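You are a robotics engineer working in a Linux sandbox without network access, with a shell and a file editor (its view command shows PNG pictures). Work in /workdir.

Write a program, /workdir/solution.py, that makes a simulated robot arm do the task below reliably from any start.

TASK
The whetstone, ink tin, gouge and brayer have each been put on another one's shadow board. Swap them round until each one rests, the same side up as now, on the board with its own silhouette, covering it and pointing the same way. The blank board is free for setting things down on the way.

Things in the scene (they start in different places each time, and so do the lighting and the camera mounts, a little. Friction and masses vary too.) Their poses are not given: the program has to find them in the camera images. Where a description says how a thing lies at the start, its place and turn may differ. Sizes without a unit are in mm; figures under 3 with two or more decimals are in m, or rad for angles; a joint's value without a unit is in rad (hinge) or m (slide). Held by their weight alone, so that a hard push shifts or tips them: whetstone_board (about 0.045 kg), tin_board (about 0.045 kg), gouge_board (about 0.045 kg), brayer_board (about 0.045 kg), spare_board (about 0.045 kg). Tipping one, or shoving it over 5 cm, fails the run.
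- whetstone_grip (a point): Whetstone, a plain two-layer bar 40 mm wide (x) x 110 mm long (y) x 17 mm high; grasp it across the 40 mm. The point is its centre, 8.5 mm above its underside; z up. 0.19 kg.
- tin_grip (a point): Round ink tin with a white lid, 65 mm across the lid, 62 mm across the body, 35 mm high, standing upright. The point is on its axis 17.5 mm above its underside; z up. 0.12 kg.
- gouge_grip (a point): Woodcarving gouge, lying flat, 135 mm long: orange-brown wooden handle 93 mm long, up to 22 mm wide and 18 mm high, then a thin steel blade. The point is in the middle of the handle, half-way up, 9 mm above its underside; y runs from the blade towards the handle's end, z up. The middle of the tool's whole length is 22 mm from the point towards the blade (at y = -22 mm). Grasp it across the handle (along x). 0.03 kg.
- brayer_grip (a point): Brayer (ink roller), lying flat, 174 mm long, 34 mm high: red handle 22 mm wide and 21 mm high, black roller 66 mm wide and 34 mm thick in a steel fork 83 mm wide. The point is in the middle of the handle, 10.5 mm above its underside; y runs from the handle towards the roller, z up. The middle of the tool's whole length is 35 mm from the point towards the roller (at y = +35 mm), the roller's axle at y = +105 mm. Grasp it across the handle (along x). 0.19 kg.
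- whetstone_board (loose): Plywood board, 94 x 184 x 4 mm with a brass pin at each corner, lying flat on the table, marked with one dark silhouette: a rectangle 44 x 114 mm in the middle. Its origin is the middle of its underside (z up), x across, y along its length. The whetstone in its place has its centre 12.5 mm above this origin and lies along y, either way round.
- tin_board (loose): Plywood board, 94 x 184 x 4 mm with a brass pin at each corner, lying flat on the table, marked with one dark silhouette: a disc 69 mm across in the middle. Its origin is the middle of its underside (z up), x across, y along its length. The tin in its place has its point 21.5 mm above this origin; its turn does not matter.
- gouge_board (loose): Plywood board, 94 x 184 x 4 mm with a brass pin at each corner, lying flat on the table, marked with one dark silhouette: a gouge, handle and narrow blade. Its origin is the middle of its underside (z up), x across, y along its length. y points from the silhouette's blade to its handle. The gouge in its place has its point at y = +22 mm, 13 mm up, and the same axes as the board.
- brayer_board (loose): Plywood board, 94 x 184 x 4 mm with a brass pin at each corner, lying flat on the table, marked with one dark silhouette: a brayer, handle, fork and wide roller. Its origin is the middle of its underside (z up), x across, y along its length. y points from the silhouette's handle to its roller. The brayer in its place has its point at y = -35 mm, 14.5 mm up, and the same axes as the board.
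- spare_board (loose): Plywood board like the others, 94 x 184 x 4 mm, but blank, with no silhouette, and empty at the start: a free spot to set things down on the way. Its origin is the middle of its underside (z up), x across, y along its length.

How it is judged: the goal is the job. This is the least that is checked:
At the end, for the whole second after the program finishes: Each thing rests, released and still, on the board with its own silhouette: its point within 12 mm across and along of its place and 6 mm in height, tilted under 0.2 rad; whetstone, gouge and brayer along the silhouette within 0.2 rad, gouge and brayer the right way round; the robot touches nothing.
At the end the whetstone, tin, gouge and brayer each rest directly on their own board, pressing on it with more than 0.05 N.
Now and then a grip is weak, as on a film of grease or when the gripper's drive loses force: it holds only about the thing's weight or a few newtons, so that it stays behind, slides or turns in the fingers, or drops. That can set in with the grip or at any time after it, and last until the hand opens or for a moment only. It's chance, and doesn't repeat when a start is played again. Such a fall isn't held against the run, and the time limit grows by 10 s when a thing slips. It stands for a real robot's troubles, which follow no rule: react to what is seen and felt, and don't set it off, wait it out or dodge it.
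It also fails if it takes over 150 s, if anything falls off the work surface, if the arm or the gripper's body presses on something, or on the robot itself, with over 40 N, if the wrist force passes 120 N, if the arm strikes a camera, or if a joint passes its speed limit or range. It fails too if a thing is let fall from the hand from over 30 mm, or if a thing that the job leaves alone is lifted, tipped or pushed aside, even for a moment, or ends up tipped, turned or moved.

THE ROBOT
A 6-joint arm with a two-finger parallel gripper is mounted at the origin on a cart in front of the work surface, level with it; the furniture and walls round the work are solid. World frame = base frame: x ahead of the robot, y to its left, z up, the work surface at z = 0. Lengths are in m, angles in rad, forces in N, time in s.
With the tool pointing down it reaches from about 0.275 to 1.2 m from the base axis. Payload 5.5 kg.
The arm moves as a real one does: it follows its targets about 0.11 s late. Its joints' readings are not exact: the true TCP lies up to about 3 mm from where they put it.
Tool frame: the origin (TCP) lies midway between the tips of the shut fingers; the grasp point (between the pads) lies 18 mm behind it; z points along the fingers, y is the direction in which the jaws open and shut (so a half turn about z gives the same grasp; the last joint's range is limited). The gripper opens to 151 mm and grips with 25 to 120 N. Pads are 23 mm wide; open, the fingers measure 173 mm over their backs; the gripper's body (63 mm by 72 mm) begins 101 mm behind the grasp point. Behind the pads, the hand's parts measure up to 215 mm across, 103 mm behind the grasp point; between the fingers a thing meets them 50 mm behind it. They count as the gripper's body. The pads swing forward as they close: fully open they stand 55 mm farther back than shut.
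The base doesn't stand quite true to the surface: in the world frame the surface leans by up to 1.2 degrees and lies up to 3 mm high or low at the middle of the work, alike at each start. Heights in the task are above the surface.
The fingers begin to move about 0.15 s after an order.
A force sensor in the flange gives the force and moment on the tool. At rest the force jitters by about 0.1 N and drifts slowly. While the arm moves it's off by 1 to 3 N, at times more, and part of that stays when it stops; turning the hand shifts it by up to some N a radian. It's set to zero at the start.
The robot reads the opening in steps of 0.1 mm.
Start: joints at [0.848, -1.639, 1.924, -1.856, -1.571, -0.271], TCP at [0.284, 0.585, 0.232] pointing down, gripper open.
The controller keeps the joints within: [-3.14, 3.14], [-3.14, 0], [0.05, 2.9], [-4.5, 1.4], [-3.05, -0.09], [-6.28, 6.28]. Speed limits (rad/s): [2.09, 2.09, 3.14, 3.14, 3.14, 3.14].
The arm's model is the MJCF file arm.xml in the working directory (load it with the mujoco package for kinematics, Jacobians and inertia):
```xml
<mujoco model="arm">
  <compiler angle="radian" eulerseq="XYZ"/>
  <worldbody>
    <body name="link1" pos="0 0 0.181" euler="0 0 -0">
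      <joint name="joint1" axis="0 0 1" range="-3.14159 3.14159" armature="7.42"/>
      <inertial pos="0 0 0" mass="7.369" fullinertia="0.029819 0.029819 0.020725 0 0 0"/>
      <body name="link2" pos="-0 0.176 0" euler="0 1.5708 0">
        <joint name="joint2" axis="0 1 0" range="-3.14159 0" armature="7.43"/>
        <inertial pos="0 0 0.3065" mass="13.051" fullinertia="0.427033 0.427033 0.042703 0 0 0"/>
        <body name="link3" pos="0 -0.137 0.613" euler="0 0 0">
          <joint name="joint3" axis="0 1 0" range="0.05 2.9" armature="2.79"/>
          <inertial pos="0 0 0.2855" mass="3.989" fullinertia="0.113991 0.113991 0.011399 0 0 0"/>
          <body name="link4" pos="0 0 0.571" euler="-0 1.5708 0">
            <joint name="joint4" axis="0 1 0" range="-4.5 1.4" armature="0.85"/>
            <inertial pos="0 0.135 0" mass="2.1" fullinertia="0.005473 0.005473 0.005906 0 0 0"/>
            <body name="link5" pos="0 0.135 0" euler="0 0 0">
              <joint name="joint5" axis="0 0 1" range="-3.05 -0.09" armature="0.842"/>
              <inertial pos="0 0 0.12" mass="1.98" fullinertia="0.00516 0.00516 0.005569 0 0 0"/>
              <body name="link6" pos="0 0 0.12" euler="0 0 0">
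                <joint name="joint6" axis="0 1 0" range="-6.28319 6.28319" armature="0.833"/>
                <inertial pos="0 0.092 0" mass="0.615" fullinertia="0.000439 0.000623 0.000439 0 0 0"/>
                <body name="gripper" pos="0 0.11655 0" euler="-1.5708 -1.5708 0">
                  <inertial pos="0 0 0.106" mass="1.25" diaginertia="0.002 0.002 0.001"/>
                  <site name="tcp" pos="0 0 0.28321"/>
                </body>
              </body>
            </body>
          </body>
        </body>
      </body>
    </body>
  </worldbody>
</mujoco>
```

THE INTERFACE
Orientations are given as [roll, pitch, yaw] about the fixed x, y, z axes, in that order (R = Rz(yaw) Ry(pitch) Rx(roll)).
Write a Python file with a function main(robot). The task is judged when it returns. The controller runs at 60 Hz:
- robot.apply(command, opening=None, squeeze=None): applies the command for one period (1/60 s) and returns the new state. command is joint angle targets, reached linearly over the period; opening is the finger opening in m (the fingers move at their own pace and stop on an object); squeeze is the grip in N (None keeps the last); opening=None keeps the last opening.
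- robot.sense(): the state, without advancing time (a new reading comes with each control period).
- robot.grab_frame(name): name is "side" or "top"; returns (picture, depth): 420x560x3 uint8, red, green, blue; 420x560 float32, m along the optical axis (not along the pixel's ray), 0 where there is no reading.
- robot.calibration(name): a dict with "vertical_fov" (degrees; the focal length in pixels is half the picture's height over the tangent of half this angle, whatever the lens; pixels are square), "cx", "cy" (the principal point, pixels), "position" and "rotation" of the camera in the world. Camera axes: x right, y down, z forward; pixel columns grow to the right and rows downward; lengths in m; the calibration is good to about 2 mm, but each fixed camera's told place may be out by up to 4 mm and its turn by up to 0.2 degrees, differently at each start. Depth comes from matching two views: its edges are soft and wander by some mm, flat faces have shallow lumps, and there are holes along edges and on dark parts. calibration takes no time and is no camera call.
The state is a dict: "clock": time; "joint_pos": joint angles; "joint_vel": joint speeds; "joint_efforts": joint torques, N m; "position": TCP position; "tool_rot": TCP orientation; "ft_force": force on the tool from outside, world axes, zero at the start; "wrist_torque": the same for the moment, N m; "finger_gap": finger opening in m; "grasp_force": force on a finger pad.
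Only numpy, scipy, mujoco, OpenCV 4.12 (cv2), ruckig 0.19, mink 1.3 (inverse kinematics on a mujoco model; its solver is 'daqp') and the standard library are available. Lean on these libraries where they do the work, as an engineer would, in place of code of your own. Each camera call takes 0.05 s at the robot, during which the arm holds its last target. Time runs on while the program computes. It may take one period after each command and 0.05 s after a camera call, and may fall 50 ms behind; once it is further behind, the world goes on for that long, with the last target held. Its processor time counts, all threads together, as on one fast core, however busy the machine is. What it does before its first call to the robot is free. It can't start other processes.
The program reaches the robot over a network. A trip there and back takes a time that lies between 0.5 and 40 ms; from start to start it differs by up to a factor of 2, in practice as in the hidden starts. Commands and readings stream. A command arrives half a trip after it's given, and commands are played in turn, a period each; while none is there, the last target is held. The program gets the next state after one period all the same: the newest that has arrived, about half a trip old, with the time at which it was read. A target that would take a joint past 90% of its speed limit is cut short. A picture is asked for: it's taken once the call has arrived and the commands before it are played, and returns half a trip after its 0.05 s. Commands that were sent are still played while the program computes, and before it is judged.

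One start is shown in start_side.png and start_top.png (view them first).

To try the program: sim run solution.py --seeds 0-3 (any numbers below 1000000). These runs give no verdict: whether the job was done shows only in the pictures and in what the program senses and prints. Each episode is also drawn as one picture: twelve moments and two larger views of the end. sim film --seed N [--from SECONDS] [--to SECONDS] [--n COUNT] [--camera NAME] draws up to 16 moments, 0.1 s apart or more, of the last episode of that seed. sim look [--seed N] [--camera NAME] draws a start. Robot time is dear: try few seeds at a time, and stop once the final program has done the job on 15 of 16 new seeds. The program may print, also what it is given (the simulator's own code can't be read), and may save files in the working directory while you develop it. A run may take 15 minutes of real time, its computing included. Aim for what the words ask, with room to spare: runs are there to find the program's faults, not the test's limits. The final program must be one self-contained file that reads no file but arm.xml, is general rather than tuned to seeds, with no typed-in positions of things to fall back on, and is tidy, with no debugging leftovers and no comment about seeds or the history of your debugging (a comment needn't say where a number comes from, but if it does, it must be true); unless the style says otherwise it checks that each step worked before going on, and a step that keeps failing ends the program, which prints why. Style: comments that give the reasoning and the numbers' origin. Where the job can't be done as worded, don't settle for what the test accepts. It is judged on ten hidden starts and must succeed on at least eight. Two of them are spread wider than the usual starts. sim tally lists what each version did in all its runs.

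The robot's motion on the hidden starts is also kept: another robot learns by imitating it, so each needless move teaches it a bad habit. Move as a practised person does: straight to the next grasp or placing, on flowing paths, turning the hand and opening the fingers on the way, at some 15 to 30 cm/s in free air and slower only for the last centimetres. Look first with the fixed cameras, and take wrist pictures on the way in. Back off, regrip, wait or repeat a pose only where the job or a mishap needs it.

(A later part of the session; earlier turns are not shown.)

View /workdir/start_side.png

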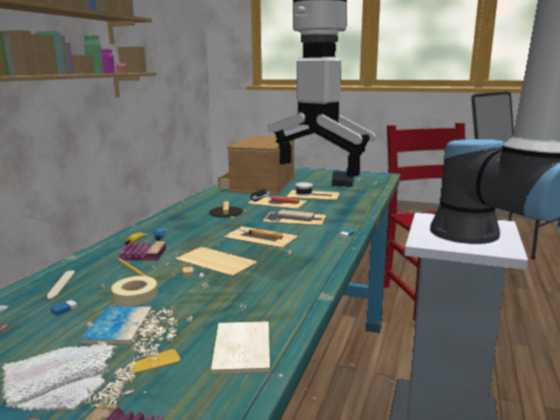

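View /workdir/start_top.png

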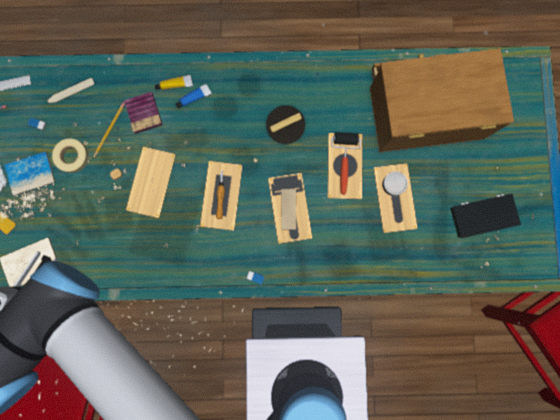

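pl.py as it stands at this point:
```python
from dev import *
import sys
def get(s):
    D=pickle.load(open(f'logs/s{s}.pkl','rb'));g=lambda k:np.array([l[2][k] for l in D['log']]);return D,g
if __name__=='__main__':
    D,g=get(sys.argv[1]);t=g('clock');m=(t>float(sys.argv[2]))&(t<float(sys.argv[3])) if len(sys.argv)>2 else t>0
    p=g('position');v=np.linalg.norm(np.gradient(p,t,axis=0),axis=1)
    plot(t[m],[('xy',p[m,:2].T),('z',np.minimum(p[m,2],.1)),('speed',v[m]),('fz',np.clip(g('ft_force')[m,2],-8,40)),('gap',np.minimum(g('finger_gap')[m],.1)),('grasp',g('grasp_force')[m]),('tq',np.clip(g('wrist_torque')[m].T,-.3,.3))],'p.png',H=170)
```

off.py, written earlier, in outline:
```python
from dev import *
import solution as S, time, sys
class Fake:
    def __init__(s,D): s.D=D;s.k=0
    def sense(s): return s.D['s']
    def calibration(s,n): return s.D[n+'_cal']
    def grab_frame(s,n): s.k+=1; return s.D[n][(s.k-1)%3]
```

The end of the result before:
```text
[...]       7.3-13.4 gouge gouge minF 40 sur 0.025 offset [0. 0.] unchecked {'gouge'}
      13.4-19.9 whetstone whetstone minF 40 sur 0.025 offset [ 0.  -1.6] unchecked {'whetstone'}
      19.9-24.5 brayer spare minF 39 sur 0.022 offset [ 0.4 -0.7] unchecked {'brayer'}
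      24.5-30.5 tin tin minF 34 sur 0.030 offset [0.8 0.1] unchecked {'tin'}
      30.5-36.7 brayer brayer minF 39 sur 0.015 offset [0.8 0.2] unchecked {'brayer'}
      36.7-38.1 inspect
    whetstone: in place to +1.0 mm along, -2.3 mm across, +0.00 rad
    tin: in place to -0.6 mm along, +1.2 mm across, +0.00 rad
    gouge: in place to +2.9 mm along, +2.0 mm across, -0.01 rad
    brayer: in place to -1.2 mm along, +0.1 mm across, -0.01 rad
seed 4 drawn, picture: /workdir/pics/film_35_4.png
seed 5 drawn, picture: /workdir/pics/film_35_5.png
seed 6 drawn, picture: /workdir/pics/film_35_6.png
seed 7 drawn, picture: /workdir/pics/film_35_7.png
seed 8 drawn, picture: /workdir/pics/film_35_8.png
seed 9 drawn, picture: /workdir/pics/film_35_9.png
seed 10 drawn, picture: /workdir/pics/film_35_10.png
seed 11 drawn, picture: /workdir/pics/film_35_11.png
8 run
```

```bash
cd /workdir; cat > ev.py <<'E'
from pl import *
ims=[]
for a in sys.argv[1:]:
    s,t0,t1=a.split(':');D,g=get(s);t=g('clock');m=(t>float(t0))&(t<float(t1));p=g('position');su=np.array(D['sur'])
    v=np.linalg.norm(np.gradient(p[:,:2],t,axis=0),axis=1)
    sv=np.zeros(len(t));sv[np.searchsorted(t,su[:,0])]=su[:,1]
    plot(t[m],[(f'{s} z',np.minimum(p[m,2],.1)),('vxy',v[m]),('fz',np.clip(g('ft_force')[m,2],-8,8)),('gap',g('finger_gap')[m]),('grasp',g('grasp_force')[m]),('sur',sv[m]),('tq',np.clip(g('wrist_torque')[m].T,-.5,.5))],'p.png',W=1800//len(sys.argv[1:]),H=130);im=cv2.imread('p.png');im[:,-1]=0;ims.append(im)
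cv2.imwrite('p.png',np.hstack(ims))
E
python ev.py 7:2.5:6.2 7:8.8:10.5 9:19:21 10:3:6.2 10:23.5:26.5; cp p.png p2.png; python ev.py 5:3:14 5:20:24
```

View /workdir/p2.png

View /workdir/p.png

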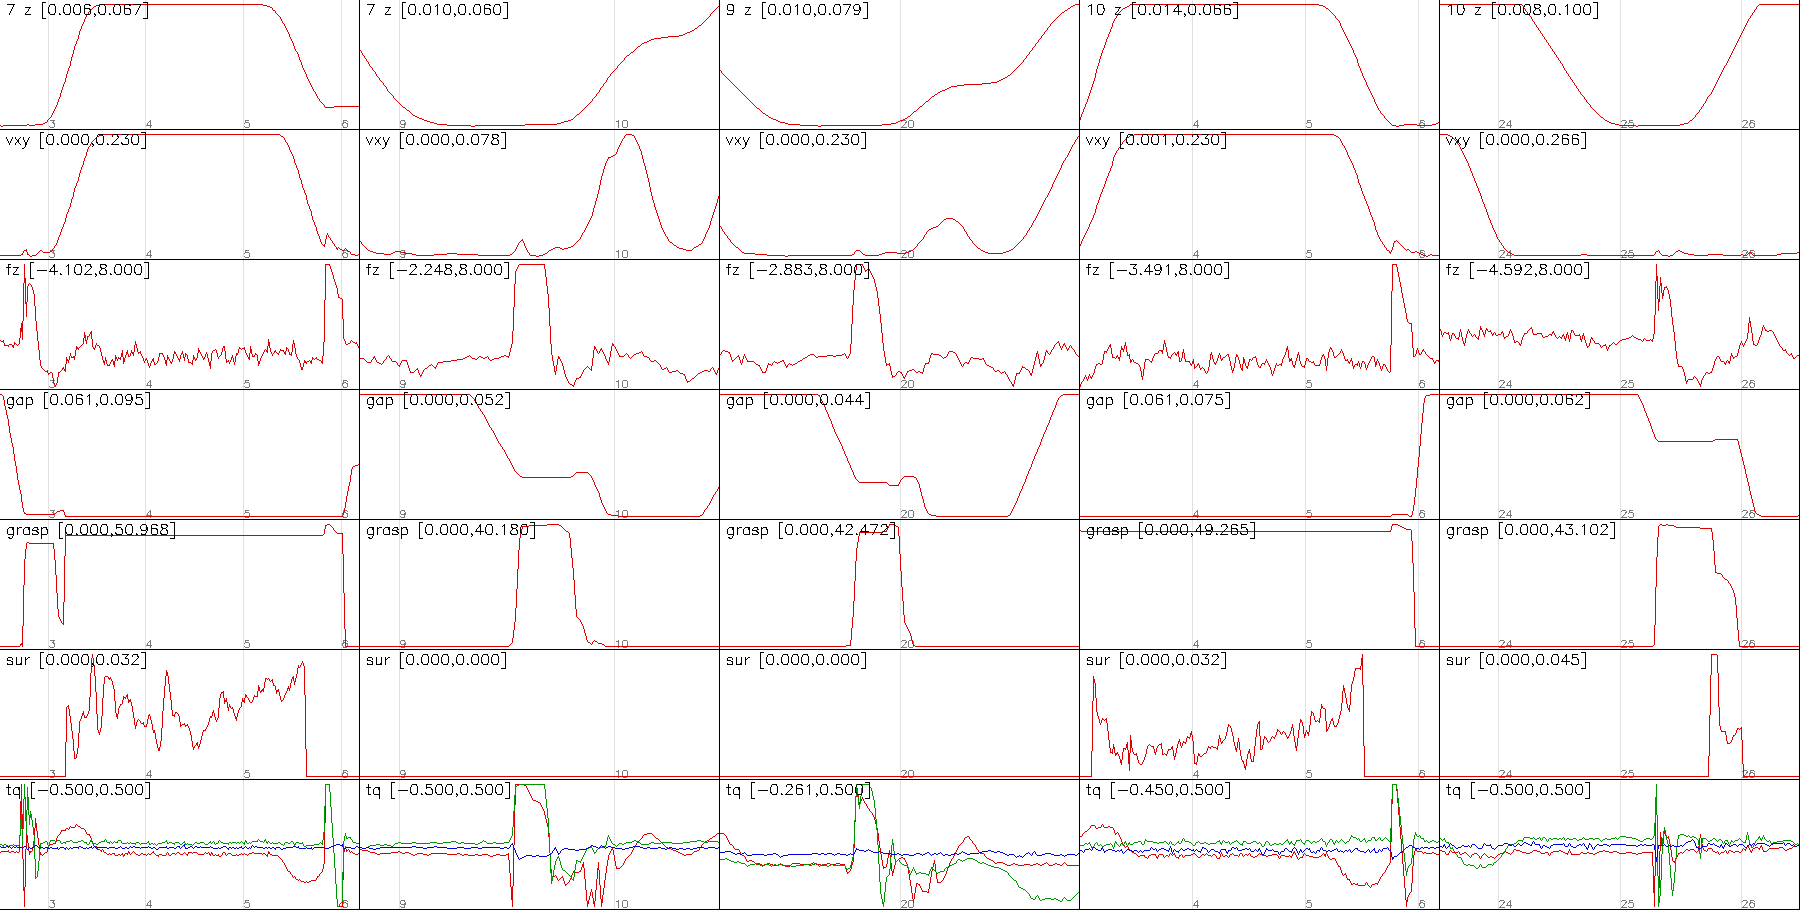

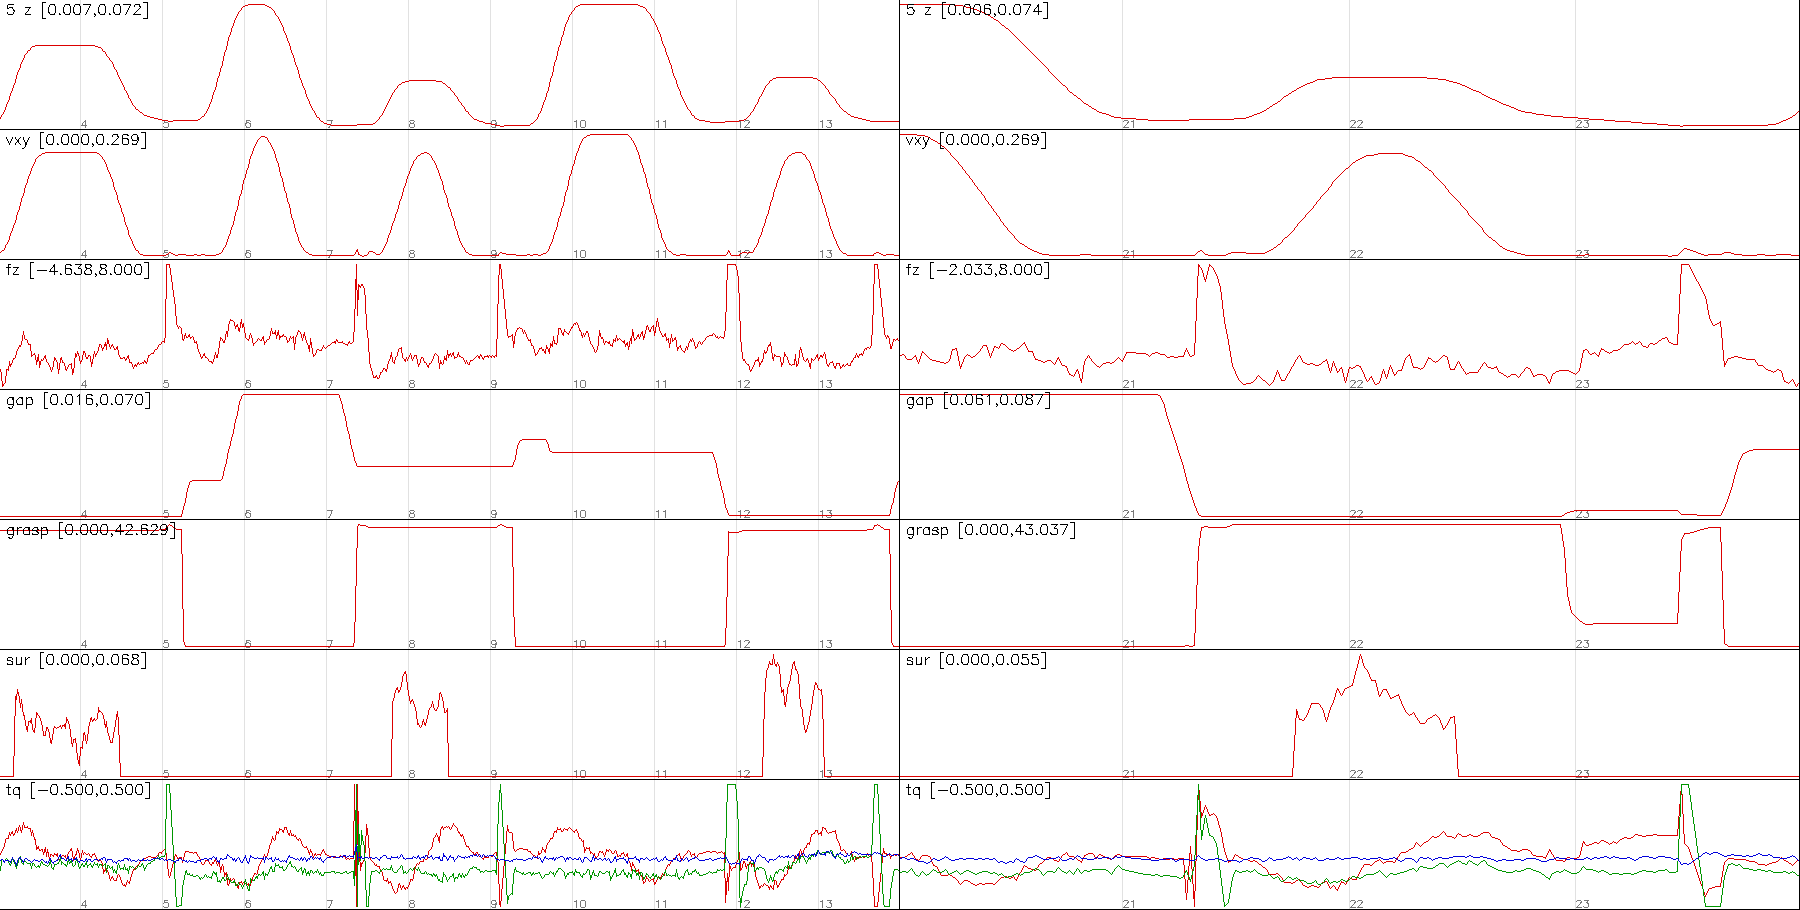

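```bash
cd /workdir; cp solution.py v3.py; cat > replay.py <<'E'
from pl import *
import importlib
np.set_printoptions(precision=2,suppress=True,linewidth=200)
class Rep:
    def __init__(s,D): s.D=D;s.i=0;s.k=0
    def sense(s): return load(0)['s']
    def calibration(s,n): return s.D['top_cal']
    def grab_frame(s,n): s.k+=1;return s.D['frames'][s.k-1][1]
    def apply(s,*a): s.i+=1;return s.D['log'][min(s.i,len(s.D['log']))-1][2]
if __name__=='__main__':
    S=importlib.import_module('v3');rows=[]
    f=S.Scene.learn_offset
    def g(self,h,t): rows.append((seed,*h[:2],S.wrap(h[2],np.pi),S.to_local(np.r_[h[:2],S.wrap(h[2],np.pi)],t[:2])[1]*1e3));f(self,h,t)
    S.Scene.learn_offset=g
    for seed in range(4,12):
        D,_=get(seed);r=Rep(D);S.print=lambda *a:0;S.main(r);print(seed,r.i,len(D['log']))
    R=np.array(rows);R=R[np.lexsort((R[:,2],R[:,0]))];print(R)
    A=np.c_[R[:,:1]==np.unique(R[:,0]),R[:,1]-.5,R[:,2],R[:,3]];c=np.linalg.lstsq(A,R[:,4],rcond=None)[0];print(c,np.std(A@c-R[:,4]))
E
python replay.py
```

```text
4 2298 2298
5 1717 1717
6 2444 2444
7 2179 2179
8 1841 1841
9 1937 1937
10 2382 2382
11 2226 2226
[[   4.      0.51   -0.22   -0.03    5.76]
 [   4.      0.45   -0.04   -0.12    4.28]
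 [   4.      0.52    0.18   -0.      4.03]
 [   4.      0.59    0.35   -0.09    1.24]
 [   4.      0.46    0.51   -0.01   -0.15]
 [   4.      0.45    0.51   -0.      1.1 ]
 [   5.      0.49   -0.07   -0.08    2.19]
 [   5.      0.47    0.06   -0.13    1.33]
 [   5.      0.51    0.23   -0.13   -0.08]
 [   5.      0.5     0.23   -0.13   -0.19]
 [   5.      0.45    0.36    0.1    -1.31]
 [   5.      0.5     0.5    -0.06   -1.58]
 [   6.      0.43   -0.29   -0.35    1.84]
 [   6.      0.41   -0.28   -0.35    2.48]
 [   6.      0.62   -0.12   -0.04    1.22]
 [   6.      0.53    0.18    0.08    0.1 ]
 [   6.      0.42    0.34    0.1    -0.54]
 [   6.      0.51    0.48   -0.04   -1.76]
 [   7.      0.48   -0.26   -0.07    2.27]
 [   7.      0.57   -0.13    0.08    2.41]
 [   7.      0.51    0.      0.11    0.85]
 [   7.      0.49    0.14   -0.06   -0.56]
 [   7.      0.51    0.42    0.02   -1.66]
 [   8.      0.46   -0.3    -0.03   -0.24]
 [   8.      0.51   -0.13    0.03   -0.66]
 [   8.      0.55   -0.13    0.03   -0.49]
 [   8.      0.5    -0.     -0.02   -0.72]
 [   8.      0.52    0.14   -0.07   -1.21]
 [   8.      0.46    0.27    0.08   -1.06]
 [   9.      0.53   -0.23    0.08    2.71]
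 [   9.      0.51   -0.07    0.12    2.03]
 [   9.      0.45    0.09   -0.12    2.64]
 [   9.      0.39    0.23    0.08    0.87]
 [   9.      0.58    0.41    0.22    0.66]
 [  10.      0.64   -0.12   -0.04    3.18]
 [  10.      0.44   -0.09   -0.17    3.98]
 [  10.      0.41   -0.09   -0.17    3.76]
 [  10.      0.52    0.1    -0.1     1.92]
 [  10.      0.59    0.24    0.1     0.75]
 [  10.      0.44    0.43    0.12    0.7 ]
 [  11.      0.4    -0.29   -0.16 1037.72]
 [  11.      0.37   -0.29   -0.15    1.94]
 [  11.      0.47   -0.12   -0.13    0.28]
 [  11.      0.47    0.     -0.09    0.62]
 [  11.      0.44    0.19    0.08    0.12]
 [  11.      0.38    0.47    0.01   -1.77]]
[  27.44   22.97    4.1     6.56   -4.     10.96   12.25  159.88 -152.36 -118.33   -6.24] 136.45420956463522
```

```bash
cd /workdir; python - <<'E'
from replay import *
from off import draw
import v3 as S
f=S.Scene.look;ims=[]
def g(self,**k):
    old={n:p.copy() for n,p in self.things.items()};f(self,**k)
    for n in old:
        d=np.linalg.norm(old[n][:2]-self.things[n][:2])
        if d>.012: print(seed,r.k,n,old[n],self.things[n]);ims.append(draw(self,D['frames'][r.k-1][1][0],2))
S.Scene.look=g;S.print=lambda *a:0
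for seed in range(4,12):
    D,_=get(seed);r=Rep(D);S.main(r)
cv2.imwrite('r.png',np.hstack([cv2.resize(i,None,fx=.8,fy=.8) for i in ims[-2:]]))
E
```

View /workdir/r.png

```text
7 6 brayer [0.483 0.021 0.09 ] [0.475 0.002 0.107]
9 9 gouge [ 0.49  -0.058 -2.992] [ 0.499 -0.072 -2.941]
11 4 whetstone [ 0.402 -0.295  2.984] [0.568 0.729 2.115]
11 5 whetstone [0.568 0.729 2.115] [ 0.404 -0.293  2.992]
```

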